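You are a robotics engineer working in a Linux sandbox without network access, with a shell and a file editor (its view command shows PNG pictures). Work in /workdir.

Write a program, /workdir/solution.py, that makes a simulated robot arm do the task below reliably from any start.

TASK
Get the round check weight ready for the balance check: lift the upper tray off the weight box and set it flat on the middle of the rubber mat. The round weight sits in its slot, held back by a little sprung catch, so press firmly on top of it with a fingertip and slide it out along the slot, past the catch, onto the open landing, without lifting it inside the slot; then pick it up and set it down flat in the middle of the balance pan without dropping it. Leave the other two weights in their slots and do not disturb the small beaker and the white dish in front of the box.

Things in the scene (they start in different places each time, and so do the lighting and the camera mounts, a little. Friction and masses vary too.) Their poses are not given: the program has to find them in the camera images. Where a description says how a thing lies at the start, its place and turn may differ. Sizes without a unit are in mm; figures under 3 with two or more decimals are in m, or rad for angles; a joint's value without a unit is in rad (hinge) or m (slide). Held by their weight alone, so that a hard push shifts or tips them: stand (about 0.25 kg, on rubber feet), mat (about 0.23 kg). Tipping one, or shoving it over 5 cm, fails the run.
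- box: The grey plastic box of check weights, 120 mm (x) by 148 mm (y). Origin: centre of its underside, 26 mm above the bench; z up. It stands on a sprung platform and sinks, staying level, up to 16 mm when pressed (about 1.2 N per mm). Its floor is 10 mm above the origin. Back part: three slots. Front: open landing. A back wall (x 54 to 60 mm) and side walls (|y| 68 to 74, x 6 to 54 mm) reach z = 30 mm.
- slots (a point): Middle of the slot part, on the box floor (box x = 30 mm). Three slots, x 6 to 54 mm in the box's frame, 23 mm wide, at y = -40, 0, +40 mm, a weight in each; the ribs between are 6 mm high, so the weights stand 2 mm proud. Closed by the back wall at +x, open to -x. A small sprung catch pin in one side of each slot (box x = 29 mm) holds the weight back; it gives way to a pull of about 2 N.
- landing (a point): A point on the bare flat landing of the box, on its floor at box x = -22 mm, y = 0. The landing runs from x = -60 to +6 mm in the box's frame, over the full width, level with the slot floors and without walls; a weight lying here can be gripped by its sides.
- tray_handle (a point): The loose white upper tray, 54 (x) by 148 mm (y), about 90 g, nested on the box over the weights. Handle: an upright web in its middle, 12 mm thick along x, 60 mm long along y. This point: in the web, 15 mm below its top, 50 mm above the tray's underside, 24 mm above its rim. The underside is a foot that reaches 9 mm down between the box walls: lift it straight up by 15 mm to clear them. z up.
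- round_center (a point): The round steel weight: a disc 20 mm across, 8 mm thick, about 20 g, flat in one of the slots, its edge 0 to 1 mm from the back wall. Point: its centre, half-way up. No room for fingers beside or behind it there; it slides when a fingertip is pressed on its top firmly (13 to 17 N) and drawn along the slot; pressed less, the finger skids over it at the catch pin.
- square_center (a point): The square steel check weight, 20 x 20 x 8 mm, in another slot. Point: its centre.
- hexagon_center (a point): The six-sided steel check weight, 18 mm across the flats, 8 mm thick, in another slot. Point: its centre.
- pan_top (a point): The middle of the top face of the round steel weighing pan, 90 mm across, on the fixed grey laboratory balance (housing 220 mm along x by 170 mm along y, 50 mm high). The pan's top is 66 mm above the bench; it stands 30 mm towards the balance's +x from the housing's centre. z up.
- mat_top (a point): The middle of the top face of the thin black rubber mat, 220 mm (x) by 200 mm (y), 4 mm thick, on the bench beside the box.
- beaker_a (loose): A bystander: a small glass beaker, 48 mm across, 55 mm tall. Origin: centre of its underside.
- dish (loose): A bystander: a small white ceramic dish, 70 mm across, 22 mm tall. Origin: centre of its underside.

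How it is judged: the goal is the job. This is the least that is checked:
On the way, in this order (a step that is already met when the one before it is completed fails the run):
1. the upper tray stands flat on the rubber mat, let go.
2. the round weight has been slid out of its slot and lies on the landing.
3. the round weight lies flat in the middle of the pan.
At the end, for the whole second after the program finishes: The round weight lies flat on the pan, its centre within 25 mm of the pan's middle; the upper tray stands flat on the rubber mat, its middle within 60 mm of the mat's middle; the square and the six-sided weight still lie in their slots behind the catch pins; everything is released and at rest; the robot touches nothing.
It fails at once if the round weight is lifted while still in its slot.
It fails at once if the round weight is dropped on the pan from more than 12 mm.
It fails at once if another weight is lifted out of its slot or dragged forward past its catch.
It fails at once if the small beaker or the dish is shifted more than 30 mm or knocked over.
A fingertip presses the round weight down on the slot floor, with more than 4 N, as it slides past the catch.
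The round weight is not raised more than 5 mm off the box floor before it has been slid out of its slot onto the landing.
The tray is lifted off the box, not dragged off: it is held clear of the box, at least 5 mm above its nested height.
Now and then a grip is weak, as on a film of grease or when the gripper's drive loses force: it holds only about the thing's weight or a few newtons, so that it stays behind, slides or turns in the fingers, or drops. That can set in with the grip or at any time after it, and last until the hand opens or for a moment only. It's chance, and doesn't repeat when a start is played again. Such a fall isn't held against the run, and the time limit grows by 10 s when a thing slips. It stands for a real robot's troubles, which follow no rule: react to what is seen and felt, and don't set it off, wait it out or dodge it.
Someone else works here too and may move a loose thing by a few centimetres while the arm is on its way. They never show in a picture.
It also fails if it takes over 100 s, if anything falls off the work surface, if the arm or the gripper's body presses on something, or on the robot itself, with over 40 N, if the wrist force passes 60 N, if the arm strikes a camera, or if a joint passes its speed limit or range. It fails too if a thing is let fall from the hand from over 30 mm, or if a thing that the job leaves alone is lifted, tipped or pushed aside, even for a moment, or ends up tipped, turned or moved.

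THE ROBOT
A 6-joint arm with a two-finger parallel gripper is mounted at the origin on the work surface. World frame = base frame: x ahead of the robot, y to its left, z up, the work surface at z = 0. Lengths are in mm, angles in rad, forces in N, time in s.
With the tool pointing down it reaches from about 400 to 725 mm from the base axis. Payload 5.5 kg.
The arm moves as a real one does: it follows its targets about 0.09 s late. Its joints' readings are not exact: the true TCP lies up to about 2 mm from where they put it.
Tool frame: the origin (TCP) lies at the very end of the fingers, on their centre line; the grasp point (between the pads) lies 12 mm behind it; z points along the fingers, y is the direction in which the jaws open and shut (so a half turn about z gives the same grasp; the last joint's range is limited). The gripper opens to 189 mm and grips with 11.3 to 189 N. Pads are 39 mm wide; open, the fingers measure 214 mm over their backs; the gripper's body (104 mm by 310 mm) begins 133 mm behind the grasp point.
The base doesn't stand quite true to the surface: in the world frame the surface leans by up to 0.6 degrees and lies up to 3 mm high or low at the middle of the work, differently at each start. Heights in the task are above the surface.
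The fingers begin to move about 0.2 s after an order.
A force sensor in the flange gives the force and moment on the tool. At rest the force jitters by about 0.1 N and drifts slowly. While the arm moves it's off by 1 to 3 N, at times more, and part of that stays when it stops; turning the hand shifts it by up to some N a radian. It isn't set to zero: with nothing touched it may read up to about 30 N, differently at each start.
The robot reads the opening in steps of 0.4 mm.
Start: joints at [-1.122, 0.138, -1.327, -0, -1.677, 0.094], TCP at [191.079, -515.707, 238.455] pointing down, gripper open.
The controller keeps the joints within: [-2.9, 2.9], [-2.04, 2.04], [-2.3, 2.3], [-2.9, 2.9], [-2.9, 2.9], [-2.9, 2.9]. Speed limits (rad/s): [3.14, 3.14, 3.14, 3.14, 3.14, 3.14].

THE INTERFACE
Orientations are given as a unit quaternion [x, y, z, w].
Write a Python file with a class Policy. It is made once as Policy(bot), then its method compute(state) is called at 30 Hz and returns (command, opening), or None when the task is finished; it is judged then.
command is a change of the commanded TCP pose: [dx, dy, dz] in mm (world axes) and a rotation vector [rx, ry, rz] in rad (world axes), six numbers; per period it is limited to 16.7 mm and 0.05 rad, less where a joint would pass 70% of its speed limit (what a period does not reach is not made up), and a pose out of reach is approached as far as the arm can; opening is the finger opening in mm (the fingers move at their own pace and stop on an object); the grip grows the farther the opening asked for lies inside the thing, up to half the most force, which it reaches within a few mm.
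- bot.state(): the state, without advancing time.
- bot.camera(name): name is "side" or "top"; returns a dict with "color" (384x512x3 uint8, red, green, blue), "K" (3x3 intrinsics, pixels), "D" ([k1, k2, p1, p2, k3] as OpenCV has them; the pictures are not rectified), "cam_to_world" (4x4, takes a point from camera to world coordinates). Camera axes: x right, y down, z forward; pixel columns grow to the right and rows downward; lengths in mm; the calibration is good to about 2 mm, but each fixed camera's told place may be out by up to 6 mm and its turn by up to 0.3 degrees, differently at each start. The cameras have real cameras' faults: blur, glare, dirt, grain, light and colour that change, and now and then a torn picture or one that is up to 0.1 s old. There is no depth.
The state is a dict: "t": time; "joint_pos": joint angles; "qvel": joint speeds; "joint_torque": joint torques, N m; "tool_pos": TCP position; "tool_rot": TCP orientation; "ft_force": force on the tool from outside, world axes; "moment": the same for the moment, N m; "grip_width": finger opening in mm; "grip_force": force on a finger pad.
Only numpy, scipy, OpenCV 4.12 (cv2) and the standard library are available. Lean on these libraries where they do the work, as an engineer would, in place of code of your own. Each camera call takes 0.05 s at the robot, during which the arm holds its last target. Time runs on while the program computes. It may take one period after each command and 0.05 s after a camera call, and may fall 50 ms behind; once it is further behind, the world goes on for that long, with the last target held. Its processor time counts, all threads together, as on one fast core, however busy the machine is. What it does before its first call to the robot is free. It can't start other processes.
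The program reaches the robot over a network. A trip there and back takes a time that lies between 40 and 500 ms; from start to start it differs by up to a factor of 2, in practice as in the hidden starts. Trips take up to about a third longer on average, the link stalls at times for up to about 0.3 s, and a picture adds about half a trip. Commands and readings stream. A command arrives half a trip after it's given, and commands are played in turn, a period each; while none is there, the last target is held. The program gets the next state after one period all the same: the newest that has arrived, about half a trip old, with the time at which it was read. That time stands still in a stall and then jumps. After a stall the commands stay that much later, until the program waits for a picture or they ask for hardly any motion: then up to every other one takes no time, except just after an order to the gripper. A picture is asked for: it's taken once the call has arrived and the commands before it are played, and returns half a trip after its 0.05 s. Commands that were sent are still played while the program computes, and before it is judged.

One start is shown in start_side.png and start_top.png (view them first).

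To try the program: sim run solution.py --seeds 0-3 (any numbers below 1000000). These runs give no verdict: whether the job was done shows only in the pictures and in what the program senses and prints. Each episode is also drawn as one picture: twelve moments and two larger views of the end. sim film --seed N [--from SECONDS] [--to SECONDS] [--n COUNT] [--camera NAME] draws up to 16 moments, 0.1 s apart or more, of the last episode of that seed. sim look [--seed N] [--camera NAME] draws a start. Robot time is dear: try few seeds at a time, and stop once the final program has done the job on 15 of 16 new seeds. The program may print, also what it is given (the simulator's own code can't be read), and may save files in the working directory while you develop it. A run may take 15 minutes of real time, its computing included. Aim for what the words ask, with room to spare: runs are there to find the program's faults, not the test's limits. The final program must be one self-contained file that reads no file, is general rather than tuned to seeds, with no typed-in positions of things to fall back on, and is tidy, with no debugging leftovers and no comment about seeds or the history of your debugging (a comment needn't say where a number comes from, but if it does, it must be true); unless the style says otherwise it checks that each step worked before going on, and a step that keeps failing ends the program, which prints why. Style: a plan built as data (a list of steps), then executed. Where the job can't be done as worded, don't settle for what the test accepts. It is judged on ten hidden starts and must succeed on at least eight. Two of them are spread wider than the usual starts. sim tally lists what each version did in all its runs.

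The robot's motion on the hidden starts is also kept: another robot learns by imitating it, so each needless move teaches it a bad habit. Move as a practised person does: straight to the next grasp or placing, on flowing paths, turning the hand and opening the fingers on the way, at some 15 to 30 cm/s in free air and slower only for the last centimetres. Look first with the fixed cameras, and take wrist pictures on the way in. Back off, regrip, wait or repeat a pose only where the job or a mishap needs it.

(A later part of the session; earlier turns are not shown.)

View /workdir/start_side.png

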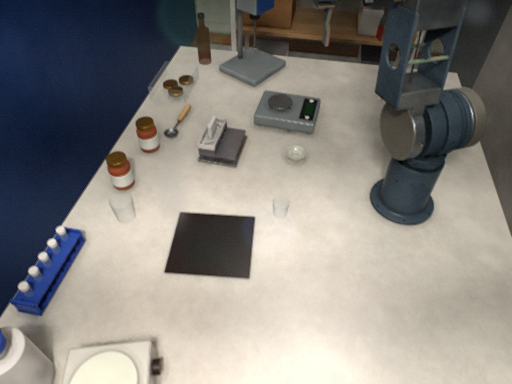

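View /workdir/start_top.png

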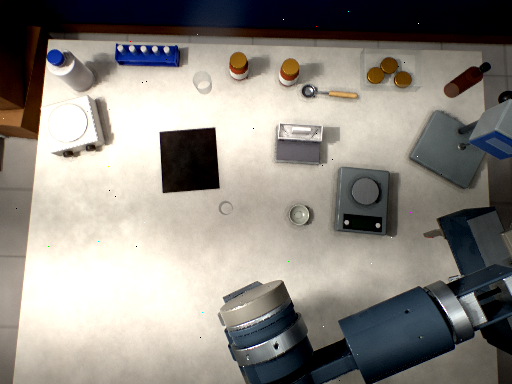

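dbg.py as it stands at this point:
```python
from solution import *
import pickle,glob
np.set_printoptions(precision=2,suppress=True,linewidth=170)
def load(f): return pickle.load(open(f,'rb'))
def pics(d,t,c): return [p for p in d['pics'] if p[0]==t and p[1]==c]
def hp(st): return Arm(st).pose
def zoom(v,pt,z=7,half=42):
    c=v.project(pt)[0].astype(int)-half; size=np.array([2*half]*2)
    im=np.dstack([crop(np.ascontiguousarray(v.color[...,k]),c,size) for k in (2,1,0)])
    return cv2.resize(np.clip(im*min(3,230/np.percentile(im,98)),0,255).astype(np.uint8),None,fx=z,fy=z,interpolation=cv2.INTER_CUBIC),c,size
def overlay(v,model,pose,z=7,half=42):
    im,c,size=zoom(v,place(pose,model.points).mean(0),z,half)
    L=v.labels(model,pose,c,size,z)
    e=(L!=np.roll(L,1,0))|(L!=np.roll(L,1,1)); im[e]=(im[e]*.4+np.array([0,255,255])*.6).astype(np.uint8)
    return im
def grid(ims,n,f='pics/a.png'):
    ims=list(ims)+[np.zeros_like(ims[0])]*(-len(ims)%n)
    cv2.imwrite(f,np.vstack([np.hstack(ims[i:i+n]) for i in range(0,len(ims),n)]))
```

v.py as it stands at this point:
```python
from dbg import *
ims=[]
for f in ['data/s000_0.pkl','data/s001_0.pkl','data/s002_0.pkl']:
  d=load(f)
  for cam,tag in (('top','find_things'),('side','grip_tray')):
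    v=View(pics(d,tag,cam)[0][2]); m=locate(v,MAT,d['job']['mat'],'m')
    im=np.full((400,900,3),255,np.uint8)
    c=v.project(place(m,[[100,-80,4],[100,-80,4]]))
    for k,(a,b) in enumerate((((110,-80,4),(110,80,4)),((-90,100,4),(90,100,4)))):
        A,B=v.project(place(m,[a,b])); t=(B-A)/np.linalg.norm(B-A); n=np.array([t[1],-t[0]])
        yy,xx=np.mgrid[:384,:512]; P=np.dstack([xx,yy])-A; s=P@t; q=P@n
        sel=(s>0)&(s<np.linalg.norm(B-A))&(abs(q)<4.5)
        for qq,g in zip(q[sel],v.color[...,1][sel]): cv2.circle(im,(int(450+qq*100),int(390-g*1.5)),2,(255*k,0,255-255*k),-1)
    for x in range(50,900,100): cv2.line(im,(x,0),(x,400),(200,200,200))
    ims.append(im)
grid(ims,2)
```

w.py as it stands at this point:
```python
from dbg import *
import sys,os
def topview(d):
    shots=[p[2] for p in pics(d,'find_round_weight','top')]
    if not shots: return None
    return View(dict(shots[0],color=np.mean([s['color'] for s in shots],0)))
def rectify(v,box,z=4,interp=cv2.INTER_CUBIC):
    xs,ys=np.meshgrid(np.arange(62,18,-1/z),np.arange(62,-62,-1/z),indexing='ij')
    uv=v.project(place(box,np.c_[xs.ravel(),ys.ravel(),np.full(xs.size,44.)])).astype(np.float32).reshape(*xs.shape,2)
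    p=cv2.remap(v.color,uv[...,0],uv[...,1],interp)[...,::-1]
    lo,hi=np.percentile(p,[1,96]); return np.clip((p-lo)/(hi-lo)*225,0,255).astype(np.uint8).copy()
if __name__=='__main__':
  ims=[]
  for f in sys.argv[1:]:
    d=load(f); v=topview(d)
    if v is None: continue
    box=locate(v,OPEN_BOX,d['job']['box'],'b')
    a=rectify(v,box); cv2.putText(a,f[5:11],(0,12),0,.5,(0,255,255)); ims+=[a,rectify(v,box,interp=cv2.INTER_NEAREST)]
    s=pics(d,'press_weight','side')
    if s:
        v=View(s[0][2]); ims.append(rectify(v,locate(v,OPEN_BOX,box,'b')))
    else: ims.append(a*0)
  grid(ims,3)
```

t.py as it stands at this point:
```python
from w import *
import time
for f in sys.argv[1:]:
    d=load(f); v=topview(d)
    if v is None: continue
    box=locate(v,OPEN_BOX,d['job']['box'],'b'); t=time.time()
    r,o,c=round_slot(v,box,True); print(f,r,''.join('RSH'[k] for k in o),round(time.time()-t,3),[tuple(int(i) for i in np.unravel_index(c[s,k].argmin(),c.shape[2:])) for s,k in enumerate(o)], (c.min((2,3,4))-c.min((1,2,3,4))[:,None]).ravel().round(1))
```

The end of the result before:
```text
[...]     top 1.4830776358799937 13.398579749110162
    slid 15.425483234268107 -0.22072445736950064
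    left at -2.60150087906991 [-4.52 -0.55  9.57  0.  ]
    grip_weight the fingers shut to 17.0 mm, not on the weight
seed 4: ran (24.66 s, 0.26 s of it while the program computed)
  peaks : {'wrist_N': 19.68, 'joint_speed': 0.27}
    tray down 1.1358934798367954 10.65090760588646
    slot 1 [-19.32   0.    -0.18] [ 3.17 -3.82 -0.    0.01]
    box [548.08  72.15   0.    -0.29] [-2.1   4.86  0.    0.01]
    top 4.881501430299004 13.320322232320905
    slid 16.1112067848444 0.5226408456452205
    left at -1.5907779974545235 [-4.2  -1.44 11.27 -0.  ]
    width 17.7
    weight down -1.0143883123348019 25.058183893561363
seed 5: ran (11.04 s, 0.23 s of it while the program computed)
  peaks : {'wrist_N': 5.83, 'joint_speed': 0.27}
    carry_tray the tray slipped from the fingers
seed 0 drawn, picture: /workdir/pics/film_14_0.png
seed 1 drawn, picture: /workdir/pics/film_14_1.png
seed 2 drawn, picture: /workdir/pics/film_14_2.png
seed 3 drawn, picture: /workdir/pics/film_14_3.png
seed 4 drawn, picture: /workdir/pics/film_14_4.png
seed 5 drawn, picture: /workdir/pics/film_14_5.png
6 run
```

```bash
cd /workdir; cat > v.py <<'E'
from dbg import *
for f in sorted(glob.glob('data/s00[0-2]_1.pkl')+glob.glob('data/s00[34]_0.pkl')):
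    d=load(f); L=d['log']
    i=[k for k,l in enumerate(L) if l[2]==16][0]
    print(f,d['job']['top'],L[i][0]['t']); print(' '.join('%.1f/%.0f/%.1f'%(l[0]['grip_width'],l[0]['grip_force'],l[0]['tool_pos'][2]) for l in L[i+5:i+40]))
    print('   ...',' '.join('%.1f/%.0f'%(l[0]['grip_width'],l[0]['grip_force']) for l in L[i+40::6]))
d=load('data/s000_1.pkl')
for st,p,o in d['log']:
    if 8.7<st['t']<12.5: print(round(st['t'],2),st['tool_pos'],p[2].round(2),st['ft_force'],round(st['grip_width'],1),round(st['grip_force'],1),round(o,1))
E
python3 v.py; python3 plot.py data/s005_0.pkl; cp pics/p.png pics/p0.png;  python3 plot.py data/s004_0.pkl 12 25
```

View /workdir/pics/p0.png

View /workdir/pics/p.png

```text
data/s000_1.pkl 48.52241748186574 20.85
31.2/0/43.1 29.4/0/43.1 26.9/0/43.0 24.4/0/43.0 21.6/0/43.0 19.5/5/42.9 18.8/23/42.9 18.1/38/42.9 17.3/55/42.9 17.3/56/42.9 17.3/56/42.9 17.3/57/42.9 17.3/57/42.9 17.3/57/42.9 17.3/57/42.9 17.3/57/42.9 17.3/57/42.9 17.3/57/42.9 17.3/57/42.9 19.5/0/42.9 22.3/0/42.9 28.7/0/42.9 32.2/0/42.9 34.3/0/42.9 35.4/0/42.9 35.8/0/42.9 35.8/0/42.9 35.8/0/42.9 36.1/0/42.9 36.1/0/42.9 36.1/0/42.9 36.1/0/42.9 36.1/0/42.9 36.1/0/42.9 36.1/0/42.9
   ... 36.1/0 36.1/0 36.1/0 36.1/0 36.1/0 36.1/0 36.1/0 36.1/0
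data/s001_1.pkl 44.41664106217644 19.2917
28.3/0/39.1 25.8/0/39.1 23.7/0/39.0 21.6/0/39.0 19.1/12/39.0 18.1/46/39.0 17.7/55/39.0 17.3/58/39.0 17.3/59/39.0 17.3/60/38.9 17.3/60/38.9 18.1/22/39.0 19.1/7/38.9 19.5/2/38.9 19.8/2/38.9 19.8/1/38.9 19.8/1/39.2 19.5/1/41.7 18.4/0/44.5 17.0/0/50.7 16.6/0/56.6 16.3/0/62.6 16.3/0/68.5 15.9/0/73.2 15.9/0/75.9 15.9/0/77.1 15.9/0/77.4 15.9/0/77.4 20.9/0/77.4 26.2/0/77.4 31.9/0/77.4 33.6/0/77.4 34.7/0/77.4 35.0/0/77.4 35.8/0/77.4
   ... 35.8/0 36.1/0 36.1/0 36.1/0 36.1/0 36.1/0 36.1/0 36.1/0 36.1/0 36.1/0 36.1/0
data/s002_1.pkl 46.13613277388801 19.5833
37.9/0/41.0 35.8/0/40.9 34.3/0/40.9 32.2/0/40.8 29.7/0/40.8 26.9/0/40.7 24.4/0/40.7 22.3/0/40.7 19.8/0/40.6 18.8/20/40.6 17.7/41/40.6 17.3/48/40.6 17.3/51/40.6 17.3/51/40.6 17.3/51/40.6 17.3/52/40.6 17.3/52/40.6 17.3/52/40.6 17.3/52/40.6 17.3/52/40.6 17.3/52/40.6 17.3/52/40.6 17.3/52/40.6 17.3/52/40.6 17.3/52/40.6 17.3/52/40.7 17.3/51/41.9 17.3/51/45.7 17.3/51/50.3 17.3/51/55.8 17.3/51/60.3 17.3/51/66.2 17.3/51/71.9 17.3/51/78.1 17.3/51/82.3
   ... 17.3/51 17.3/51 17.3/51 17.3/51 17.3/51 17.7/33 17.7/33 17.7/33 17.7/33 17.7/33 17.7/34 17.7/35 17.7/35 38.9/0 40.0/0 40.0/0 40.0/0
data/s003_0.pkl 45.483077635879994 19.1167
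30.4/0/40.2 28.7/0/40.2 25.1/0/40.1 23.7/0/40.1 20.5/0/40.0 18.4/0/40.0 17.3/12/40.0 17.0/21/40.0 16.6/27/40.0 16.6/28/40.0 16.6/29/40.0 16.6/29/40.0 16.6/29/40.0 16.6/29/40.0 16.6/29/40.0 16.6/29/40.0 16.6/29/40.0 17.0/7/40.0 20.2/0/40.0 28.3/0/40.0 32.2/0/40.0 33.3/0/40.0 35.0/0/40.0 35.4/0/40.0 35.8/0/40.0 35.8/0/40.0 36.1/0/40.0 36.1/0/40.0 36.1/0/40.0 36.1/0/40.0 36.1/0/40.0 36.1/0/40.0 36.1/0/40.0 36.1/0/40.0 36.1/0/40.2
   ... 36.1/0 36.1/0 36.1/0 36.1/0 36.1/0 36.1/0 36.1/0
data/s004_0.pkl 48.881501430299004 18.125
28.7/0/43.6 26.9/0/43.6 24.1/0/43.5 21.6/0/43.5 18.8/22/43.4 17.7/46/43.4 17.3/52/43.4 17.3/54/43.4 17.3/55/43.4 17.3/56/43.4 17.3/56/43.4 17.3/56/43.4 17.3/56/43.4 17.3/56/43.4 17.3/56/43.4 17.3/56/43.5 17.3/56/44.8 17.3/56/46.8 17.3/56/50.8 17.3/56/57.4 17.3/56/61.7 17.3/56/67.6 17.3/56/71.9 17.3/56/79.6 17.3/56/82.9 17.3/56/87.2 17.3/56/91.8 17.3/56/93.2 17.3/56/95.1 17.3/56/96.1 17.3/56/97.0 17.3/56/97.2 17.3/56/97.3 17.3/56/97.3 17.3/56/97.2
   ... 17.3/56 17.3/56 17.3/56 17.3/56 17.7/37 18.1/36 18.4/26 18.4/24 18.4/24 18.4/24 18.4/24 18.4/24 18.4/24 18.4/25 18.4/25 38.9/0 40.0/0 40.0/0 40.0/0
8.72 [570.65 258.5   72.79] 54.26 [ 4.63  3.95 -6.35] 12.0 23.5 11.4
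8.75 [570.31 258.31  70.8 ] 51.81 [ 5.18  4.69 -7.45] 12.0 23.5 11.4
8.78 [569.92 258.1   68.5 ] 49.72 [ 5.57  4.29 -8.06] 12.0 23.5 11.4
8.8 [569.72 257.98  67.3 ] 48.08 [ 4.71  4.36 -8.69] 12.0 23.5 11.4
8.85 [569.17 257.68  63.44] 46.97 [ 3.28  4.61 -8.87] 12.0 23.5 11.4
8.88 [568.84 257.5   60.75] 46.35 [ 3.62  4.23 -9.08] 12.0 23.5 11.4
8.92 [568.58 257.35  58.05] 46.09 [ 3.37  3.82 -7.85] 12.0 23.5 11.4
8.94 [568.44 257.27  56.05] 46.0 [ 2.73  3.31 -8.79] 12.0 23.5 11.4
8.98 [568.28 257.18  52.9 ] 46.0 [ 3.5   3.35 -8.21] 12.0 23.5 11.4
9.02 [568.19 257.13  50.69] 46.0 [ 3.37  3.75 -9.17] 12.0 23.5 11.4
9.05 [568.12 257.1   48.88] 46.0 [  3.07   3.19 -10.01] 12.0 23.5 11.4
9.08 [568.08 257.07  47.57] 45.8 [ 2.85  3.4  -9.46] 12.0 23.5 11.4
9.1 [568.07 257.07  47.11] 45.6 [ 3.38  3.99 -9.89] 12.0 23.5 11.4
9.13 [568.07 257.07  46.52] 45.4 [ 3.82  3.93 -9.22] 12.0 23.5 11.4
9.18 [568.11 257.09  46.25] 45.2 [ 3.85  4.02 -8.68] 12.0 23.5 11.4
9.22 [568.19 257.13  46.24] 45.0 [ 4.    3.8  -7.95] 12.0 23.5 11.4
9.25 [568.2  257.14  46.24] 44.8 [ 3.81  4.1  -8.14] 12.0 23.5 11.4
9.28 [568.21 257.14  46.24] 44.6 [ 3.85  4.27 -7.95] 12.0 23.5 11.4
9.32 [568.29 257.19  46.24] 44.4 [ 3.87  4.04 -8.29] 12.0 23.5 11.4
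9.35 [568.42 257.26  46.24] 44.2 [ 4.37  4.   -8.42] 12.0 23.5 11.4
9.38 [568.53 257.32  46.24] 44.0 [ 4.31  4.25 -8.32] 12.0 23.5 11.4
9.41 [568.69 257.41  46.24] 43.8 [ 3.8   4.41 -7.63] 12.0 23.5 11.4
9.45 [568.69 257.28  45.96] 43.6 [ 4.1   4.09 -8.01] 12.0 23.5 11.4
9.45 [568.69 257.28  45.96] 43.4 [ 4.1   4.09 -8.01] 12.0 23.5 11.4
9.45 [568.69 257.28  45.96] 43.36 [ 4.1   4.09 -8.01] 12.0 23.5 11.4
9.54 [568.46 256.85  45.05] 43.16 [ 4.33  3.85 -9.22] 12.0 23.5 11.4
9.57 [568.45 256.79  44.86] 42.96 [ 4.22  3.79 -8.51] 12.0 23.5 11.4
9.6 [568.45 256.73  44.62] 42.76 [ 4.35  3.65 -8.24] 12.0 23.5 11.4
9.63 [568.47 256.68  44.44] 42.56 [ 4.32  3.9  -8.63] 12.0 23.5 11.4
9.67 [568.49 256.65  44.27] 42.36 [ 3.48  3.4  -7.42] 12.0 23.5 11.4
9.72 [568.54 256.64  44.13] 42.16 [ 2.96  3.53 -5.29] 12.0 23.5 11.4
9.75 [568.54 256.63  43.98] 41.96 [ 2.92  3.16 -5.23] 12.0 23.5 11.4
9.78 [568.54 256.62  43.83] 41.76 [ 2.91  3.39 -5.08] 12.0 23.5 11.4
9.82 [568.54 256.62  43.57] 41.56 [ 3.31  3.6  -5.38] 12.0 23.5 11.4
9.84 [568.54 256.61  43.41] 41.36 [ 3.24  3.43 -4.75] 12.0 23.5 11.4
9.88 [568.54 256.61  43.19] 41.16 [ 3.03  3.74 -5.03] 12.0 23.5 11.4
9.92 [568.54 256.61  42.92] 40.96 [ 3.03  3.66 -4.89] 12.0 23.5 11.4
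9.95 [568.54 256.61  42.7 ] 40.76 [ 3.04  3.56 -4.71] 12.0 23.5 11.4
9.98 [568.54 256.61  42.49] 40.56 [ 2.78  3.51 -5.05] 12.0 23.5 11.4
10.02 [568.54 256.6   42.28] 40.36 [ 2.35  3.44 -5.  ] 12.0 23.5 11.4
10.05 [568.54 256.6   42.06] 40.16 [ 2.62  3.71 -5.2 ] 12.0 23.5 11.4
10.08 [568.54 256.6   41.86] 39.96 [ 3.    4.11 -5.02] 12.0 23.5 11.4
10.12 [568.55 256.6   41.65] 39.76 [ 3.46  3.74 -4.92] 12.0 23.5 11.4
10.15 [568.55 256.6   41.44] 39.56 [ 3.21  4.18 -5.06] 12.0 23.5 11.4
10.18 [568.55 256.61  41.29] 39.36 [ 3.27  3.94 -4.85] 12.0 23.5 11.4
10.2 [568.55 256.6   41.14] 39.16 [ 2.93  3.84 -5.06] 12.0 23.5 11.4
10.25 [568.55 256.6   40.83] 38.96 [ 2.6   3.81 -4.85] 12.0 23.5 11.4
10.28 [568.55 256.61  40.65] 38.76 [ 3.33  3.74 -5.1 ] 12.0 23.5 11.4
10.32 [568.55 256.61  40.46] 38.56 [ 3.    3.31 -4.98] 12.0 23.5 11.4
10.34 [568.55 256.61  40.32] 38.36 [ 3.06  3.56 -5.12] 12.0 23.5 11.4
10.36 [568.55 256.61  40.22] 38.16 [ 3.09  3.26 -4.85] 12.0 23.5 11.4
10.42 [568.55 256.61  39.88] 37.96 [ 2.81  3.85 -4.63] 12.0 23.5 11.4
10.43 [568.55 256.61  39.78] 37.76 [ 3.19  3.7  -5.18] 12.0 23.5 11.4
10.47 [568.55 256.61  39.57] 37.56 [ 3.43  4.39 -4.92] 12.0 23.5 11.4
10.52 [568.55 256.61  39.27] 37.36 [ 2.91  4.21 -5.19] 12.0 23.5 11.4
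10.54 [568.55 256.61  39.12] 37.16 [ 3.16  4.04 -5.01] 12.0 23.5 11.4
10.57 [568.55 256.61  38.92] 36.96 [ 2.6   3.94 -4.88] 12.0 23.5 11.4
10.61 [568.55 256.61  38.72] 36.76 [ 2.9   3.74 -5.19] 12.0 23.5 11.4
10.64 [568.55 256.61  38.52] 36.56 [ 2.91  3.47 -5.11] 12.0 23.5 11.4
10.68 [568.55 256.61  38.27] 36.36 [ 3.38  4.03 -4.73] 12.0 23.5 11.4
10.71 [568.55 256.61  38.12] 36.16 [ 2.98  3.82 -4.83] 12.0 23.5 11.4
10.75 [568.55 256.61  37.87] 35.96 [ 2.47  4.01 -4.72] 12.0 23.5 11.4
10.78 [568.55 256.61  37.72] 35.76 [ 2.65  4.   -4.71] 12.0 23.5 11.4
10.81 [568.55 256.61  37.52] 35.56 [ 2.63  3.81 -4.6 ] 12.0 23.5 11.4
10.84 [568.55 256.61  37.32] 35.36 [ 2.83  4.02 -4.8 ] 12.0 23.5 11.4
10.87 [568.55 256.61  37.17] 35.16 [ 2.58  4.04 -4.69] 12.0 23.5 11.4
10.92 [568.55 256.61  36.87] 34.96 [ 3.    4.12 -4.89] 12.0 23.5 11.4
10.95 [568.55 256.61  36.67] 34.76 [ 2.9   4.11 -5.05] 12.0 23.5 11.4
10.98 [568.55 256.61  36.47] 34.56 [ 3.1   4.14 -5.13] 12.0 23.5 11.4
11.02 [568.55 256.61  36.27] 34.36 [ 2.97  4.01 -5.3 ] 12.0 23.5 11.4
11.05 [568.55 256.61  36.07] 34.16 [ 3.1   4.22 -5.23] 12.0 23.5 11.4
11.07 [568.55 256.61  35.97] 33.96 [ 2.89  4.29 -5.41] 12.0 23.5 11.4
11.1 [568.56 256.61  35.77] 33.76 [ 2.65  3.53 -5.4 ] 12.0 23.5 11.4
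11.12 [568.55 256.61  35.67] 33.56 [ 2.15  3.67 -5.55] 12.0 23.5 11.4
11.17 [568.56 256.61  35.37] 33.36 [ 1.95  4.05 -5.55] 12.0 23.5 11.4
11.22 [568.55 256.61  35.07] 33.16 [ 1.95  4.31 -6.37] 12.0 23.5 11.4
11.25 [568.55 256.61  34.87] 32.96 [ 2.34  3.89 -5.6 ] 12.0 23.5 11.4
11.28 [568.55 256.61  34.67] 32.76 [ 2.13  3.73 -5.72] 12.0 23.5 11.4
11.32 [568.55 256.61  34.47] 32.56 [ 1.86  3.58 -5.81] 12.0 23.5 11.4
11.35 [568.55 256.61  34.27] 32.36 [ 1.9   4.01 -5.69] 12.0 23.5 11.4
11.38 [568.56 256.61  34.07] 32.16 [ 1.77  3.84 -5.56] 12.0 23.5 11.4
11.4 [568.55 256.61  33.97] 31.96 [ 1.99  3.81 -5.32] 12.0 23.5 11.4
11.42 [568.56 256.61  33.95] 31.76 [-0.02  2.75 -0.19] 12.0 23.7 11.4
11.48 [568.56 256.61  33.95] 33.35 [-0.21  3.42  2.  ] 12.0 23.5 11.4
11.52 [568.57 256.62  33.95] 33.35 [-2.06  2.33  4.05] 12.0 23.8 40
11.54 [568.57 256.61  33.94] 33.35 [-1.44  2.99  8.54] 12.0 23.4 40
11.57 [568.58 256.62  33.93] 33.48 [-3.77  2.33 15.61] 12.0 23.7 40
```

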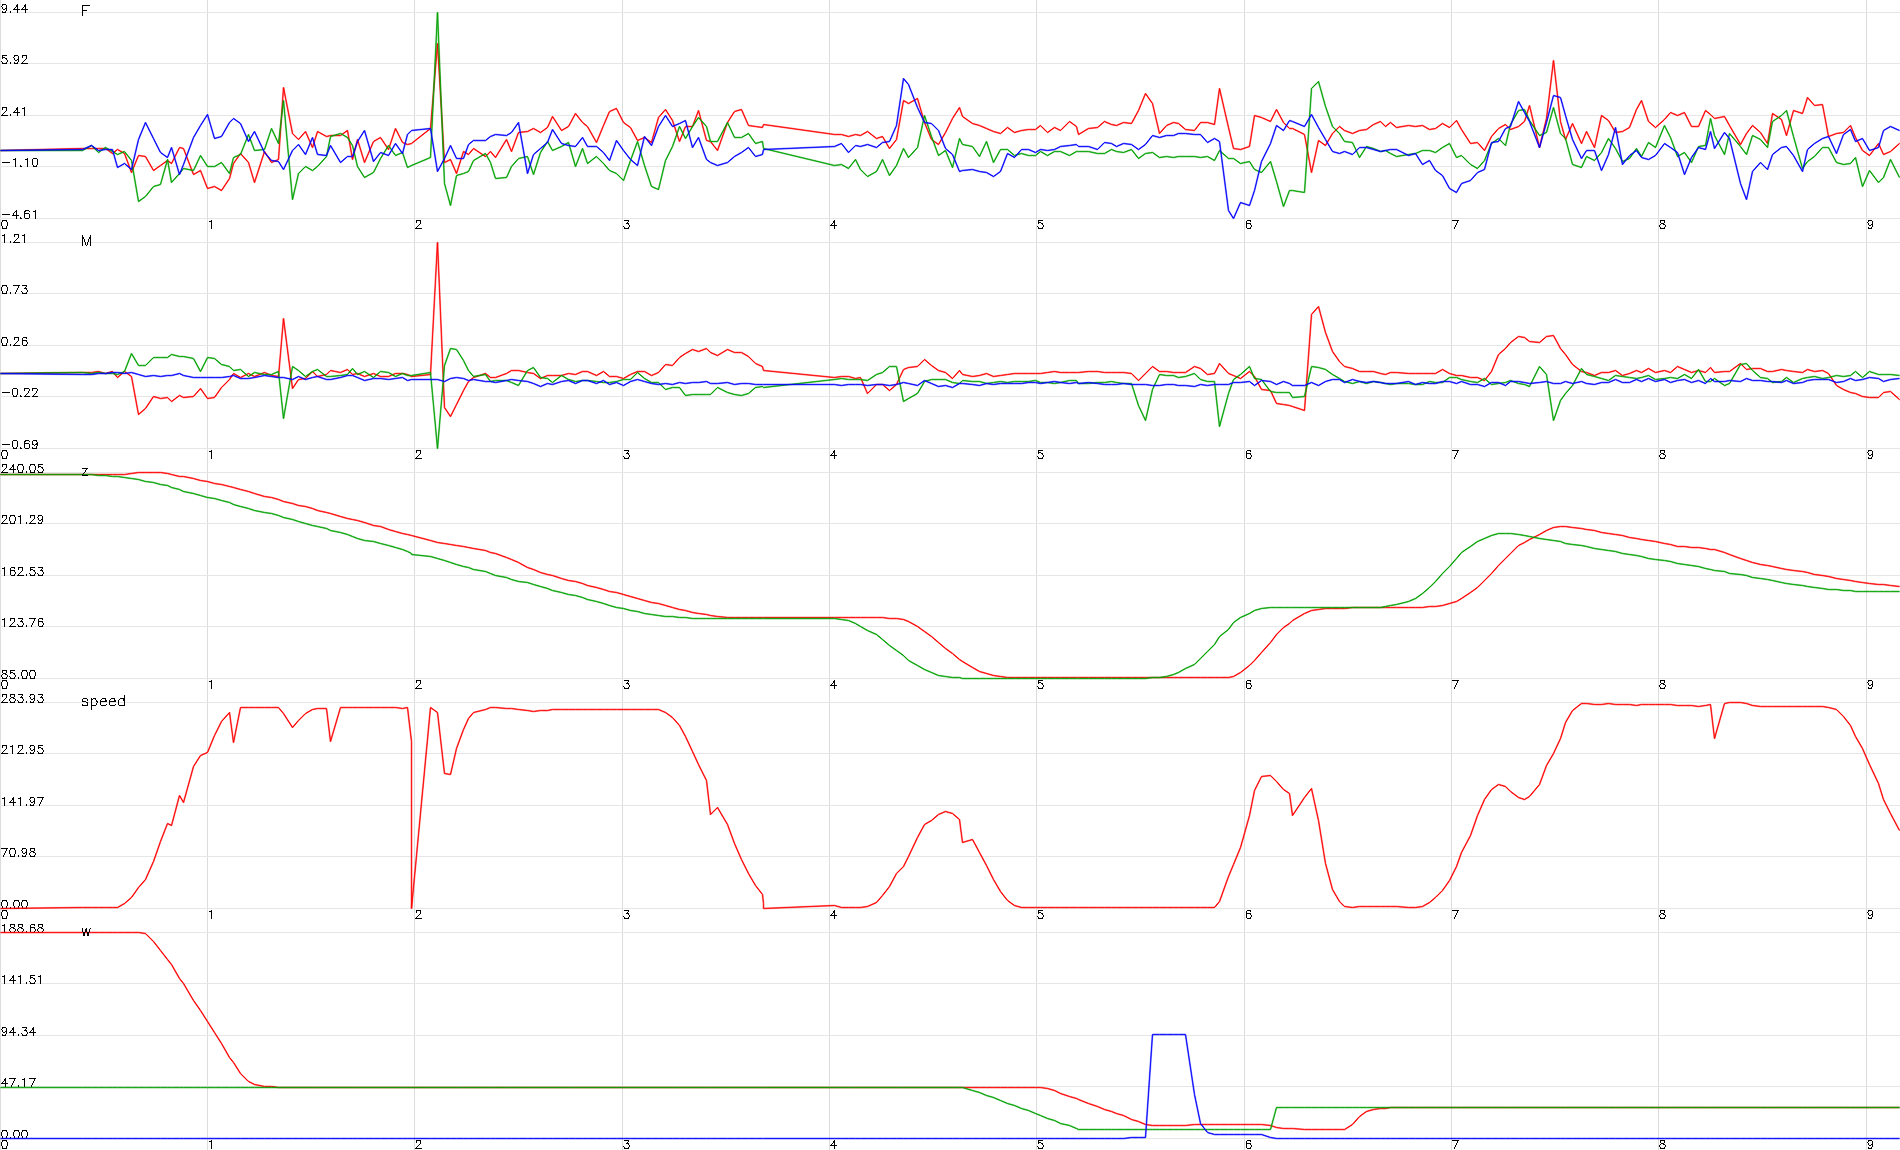

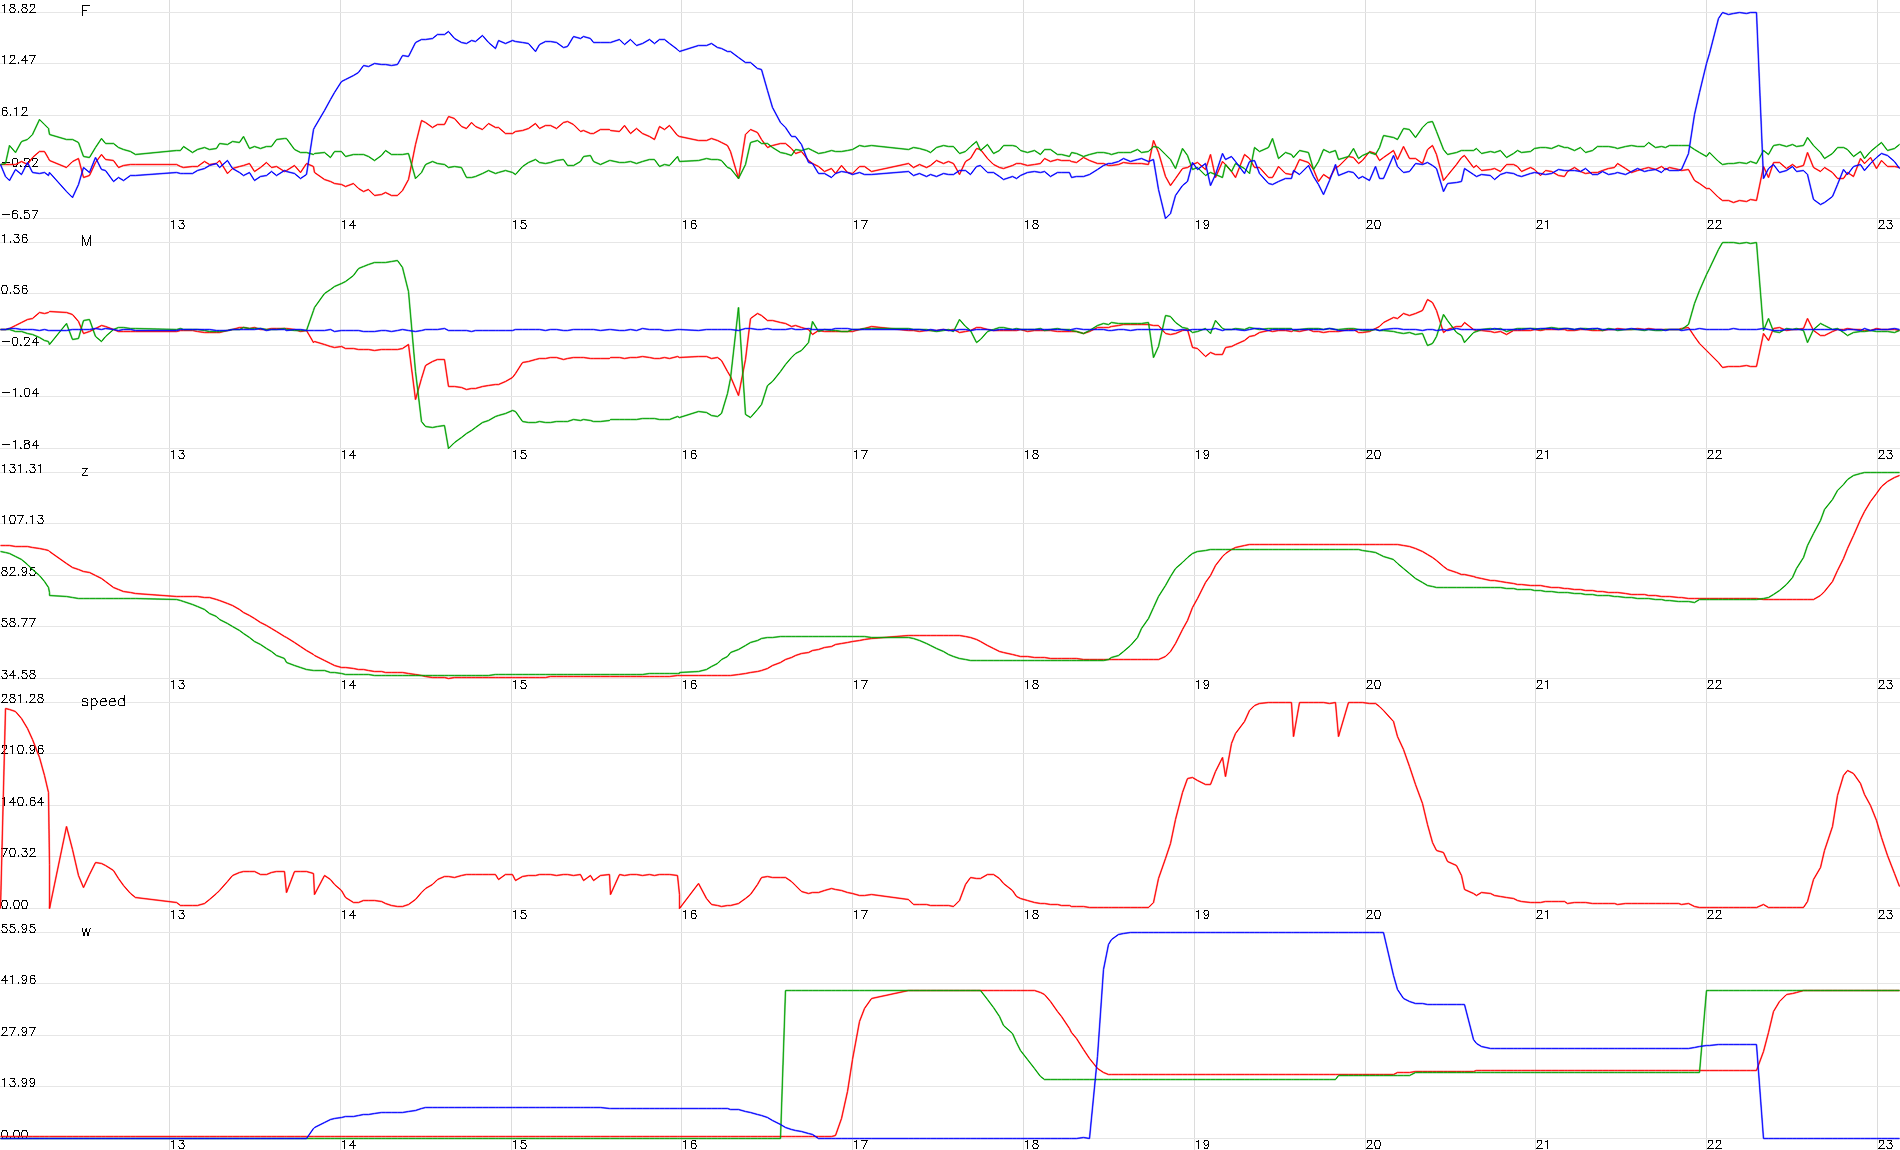

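```bash
cd /workdir; cat > v.py <<'E'
from dbg import *
for f in ['data/s001_1.pkl','data/s002_1.pkl','data/s003_0.pkl','data/s004_0.pkl']:
    d=load(f); L=d['log']
    i=[k for k,l in enumerate(L) if l[2]==40 and k>50][0]
    print(f); print(' '.join('%.1f/%.1f/%.0f'%(l[0]['tool_pos'][2],l[0]['ft_force'][2],l[0]['grip_force']) for l in L[i-50:i+12]))
E
python3 v.py; python3 w.py data/s00[012]_1.pkl data/s00[34]_0.pkl; python3 t.py data/s00[012]_1.pkl data/s00[34]_0.pkl
```

View /workdir/pics/a.png

```text
data/s001_1.pkl
81.8/-5.4/19 79.7/-5.0/19 78.4/-3.7/19 77.6/-3.5/19 76.8/-3.0/11 76.8/-2.9/10 76.7/-3.0/10 76.7/-2.6/10 76.6/-2.7/10 76.5/-2.3/10 76.3/-1.9/10 75.9/-1.4/10 74.3/-1.7/10 72.6/-2.2/10 70.5/-2.3/10 68.1/-3.2/10 65.5/-3.0/10 62.8/-3.1/10 60.1/-2.4/10 58.1/-2.1/10 55.4/-3.1/10 52.3/-3.0/10 50.7/-3.8/10 48.9/-4.8/10 47.6/-4.6/10 46.6/-3.8/10 46.3/-3.6/10 46.2/-3.2/10 46.2/-2.6/10 46.2/-2.8/10 46.2/-2.9/10 46.2/-2.8/10 46.2/-2.1/10 46.0/-2.6/10 45.8/-2.7/10 45.4/-2.7/10 45.1/-2.5/10 44.9/-2.1/10 44.6/-2.4/10 44.5/-2.2/10 44.2/-2.3/10 44.0/-2.6/10 43.8/-2.9/10 43.6/-3.0/10 43.4/-3.0/10 43.2/-3.2/10 43.0/-2.4/10 42.9/-1.1/10 42.9/4.3/10 42.8/6.3/10 42.8/8.9/11 42.8/9.8/12 42.7/11.4/13 42.6/-2.1/0 42.6/-2.2/0 42.6/-2.2/0 42.6/-2.1/0 42.6/-2.2/0 42.6/-2.2/0 42.6/-1.6/0 42.6/-2.1/0 42.6/-2.1/0
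data/s002_1.pkl
59.4/-6.6/23 57.5/-6.6/23 55.5/-7.3/23 53.0/-8.0/23 51.4/-9.8/23 48.6/-8.4/23 47.8/-8.2/23 46.9/-8.2/23 46.5/-7.9/23 46.4/-7.7/23 46.3/-7.6/23 46.3/-7.8/23 46.3/-7.6/23 46.3/-7.7/23 46.3/-7.7/23 46.3/-6.3/23 45.9/-7.2/23 45.7/-7.4/23 45.5/-7.3/23 45.4/-7.1/23 45.2/-6.6/23 44.8/-7.3/23 44.6/-7.6/23 44.3/-7.0/23 44.1/-7.3/23 44.0/-7.3/23 44.0/-7.3/23 44.0/-7.3/23 43.3/-7.1/23 43.1/-7.3/23 43.0/-7.2/23 43.0/-6.8/23 42.9/-7.2/23 42.8/-7.1/23 42.6/-7.2/23 42.4/-7.0/23 42.2/-7.0/23 42.0/-6.9/23 41.8/-7.5/23 41.6/-7.8/23 41.4/-7.7/23 41.2/-7.4/23 41.0/-7.6/23 40.8/-7.4/23 40.6/-8.0/23 40.5/-8.0/23 40.2/-7.7/23 40.1/-2.9/24 40.1/-0.8/24 40.0/3.6/24 40.0/5.8/24 40.0/9.0/24 40.0/13.6/24 39.6/-6.7/0 39.6/-6.8/0 39.6/-6.6/0 39.6/-6.8/0 39.6/-6.8/0 39.6/-6.7/0 39.6/-6.8/0 39.6/-6.6/0 39.6/-6.8/0
data/s003_0.pkl
60.5/0.8/23 58.7/-0.4/23 57.3/-0.2/23 55.2/-0.5/23 52.4/-2.0/23 51.0/-2.4/23 49.6/-2.0/23 48.6/-1.6/23 48.4/-1.3/23 48.1/-0.7/23 48.0/-0.9/23 48.0/-0.3/23 48.0/-0.7/23 48.0/-0.8/23 48.0/-0.7/23 48.0/-0.6/23 47.9/-0.5/23 47.7/-0.2/23 47.5/-0.7/23 47.3/-0.3/23 47.1/-0.7/23 46.9/-0.9/23 46.7/-0.1/23 46.7/0.6/23 46.2/-0.3/23 45.7/-0.5/23 45.3/-0.0/23 45.1/-0.3/23 44.9/-0.1/23 44.7/-0.3/23 44.5/-0.4/23 44.3/-0.0/23 44.1/0.1/23 43.9/-0.3/23 43.7/-0.2/23 43.5/-0.3/23 43.3/-0.0/23 43.2/0.0/23 43.0/0.2/23 42.7/-0.2/23 42.5/-0.3/23 42.4/-0.5/23 42.1/-0.6/23 42.1/-0.2/23 41.8/-0.3/23 41.7/-0.2/23 41.4/-0.2/23 41.2/2.0/24 41.1/6.1/24 41.1/8.1/24 41.1/10.2/24 41.1/14.2/24 41.1/15.8/24 40.8/0.4/0 40.8/0.5/0 40.8/0.3/0 40.8/0.4/0 40.8/0.3/0 40.8/0.5/0 40.8/0.4/0 40.8/0.5/0 40.8/0.1/0
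data/s004_0.pkl
109.4/-1.0/19 104.9/-2.7/19 99.1/-3.2/19 93.7/-4.3/19 89.0/-3.9/19 85.1/-5.0/19 81.5/-4.5/19 76.9/-2.6/14 76.8/-2.5/10 76.8/-2.5/10 76.7/-2.8/10 76.6/-2.3/10 76.5/-2.1/10 76.1/-1.6/10 75.6/-1.2/10 74.3/-1.5/10 72.9/-1.5/10 71.1/-1.8/10 68.9/-2.0/10 66.4/-1.8/10 63.8/-2.3/10 61.2/-2.6/10 58.5/-2.5/10 55.2/-3.4/10 53.3/-2.0/10 51.1/-3.4/10 48.8/-3.8/10 47.8/-2.8/10 46.9/-3.2/10 46.4/-2.5/10 46.3/-2.7/10 46.3/-1.9/10 46.3/-1.8/10 46.3/-1.7/10 46.3/-1.6/10 46.2/-0.3/10 46.0/-1.2/10 45.6/-1.3/10 45.5/-1.9/10 45.1/-2.6/10 45.0/-2.1/10 44.7/-1.7/10 44.4/-1.7/10 44.2/-2.1/10 44.0/-1.6/10 43.8/-1.5/10 43.6/-1.6/10 43.4/-1.4/10 43.2/2.4/10 43.2/5.3/10 43.1/7.8/11 43.1/10.8/11 43.1/12.5/12 43.0/-1.4/0 43.0/-1.3/0 43.0/-1.1/0 43.0/-1.1/0 43.0/-1.3/0 43.0/-1.4/0 43.0/-1.4/0 43.0/-1.3/0 43.0/-2.2/0
data/s000_1.pkl [ -7.44 -17.91   0.  ] HSR 0.019 [(0, 6, 3), (1, 11, 5), (1, 11, 5)] [ 3.  12.7  0.  11.1  0.  10.9  0.   8.8  1.4]
data/s001_1.pkl [-17.19   0.    -1.94] SRH 0.016 [(1, 8, 7), (1, 8, 6), (0, 1, 6)] [ 8.9  0.   8.6  0.  11.3  0.6  1.4  7.5  0. ]
data/s002_1.pkl [-12.74  -1.67   0.  ] SHR 0.015 [(0, 10, 6), (2, 7, 8), (0, 13, 7)] [ 5.   0.   4.7  1.6  6.9  0.   0.  12.9  1.6]
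data/s003_0.pkl [-0.28  0.   -0.34] HRS 0.015 [(1, 20, 10), (0, 20, 10), (0, 20, 10)] [0.7 2.  0.  0.4 1.6 0.  0.5 0.3 0. ]
data/s004_0.pkl [-18.55   0.    -0.43] SRH 0.022 [(1, 9, 6), (1, 8, 5), (0, 0, 4)] [12.3  0.  13.   0.  11.5  1.3  2.2 10.8  0. ]
```

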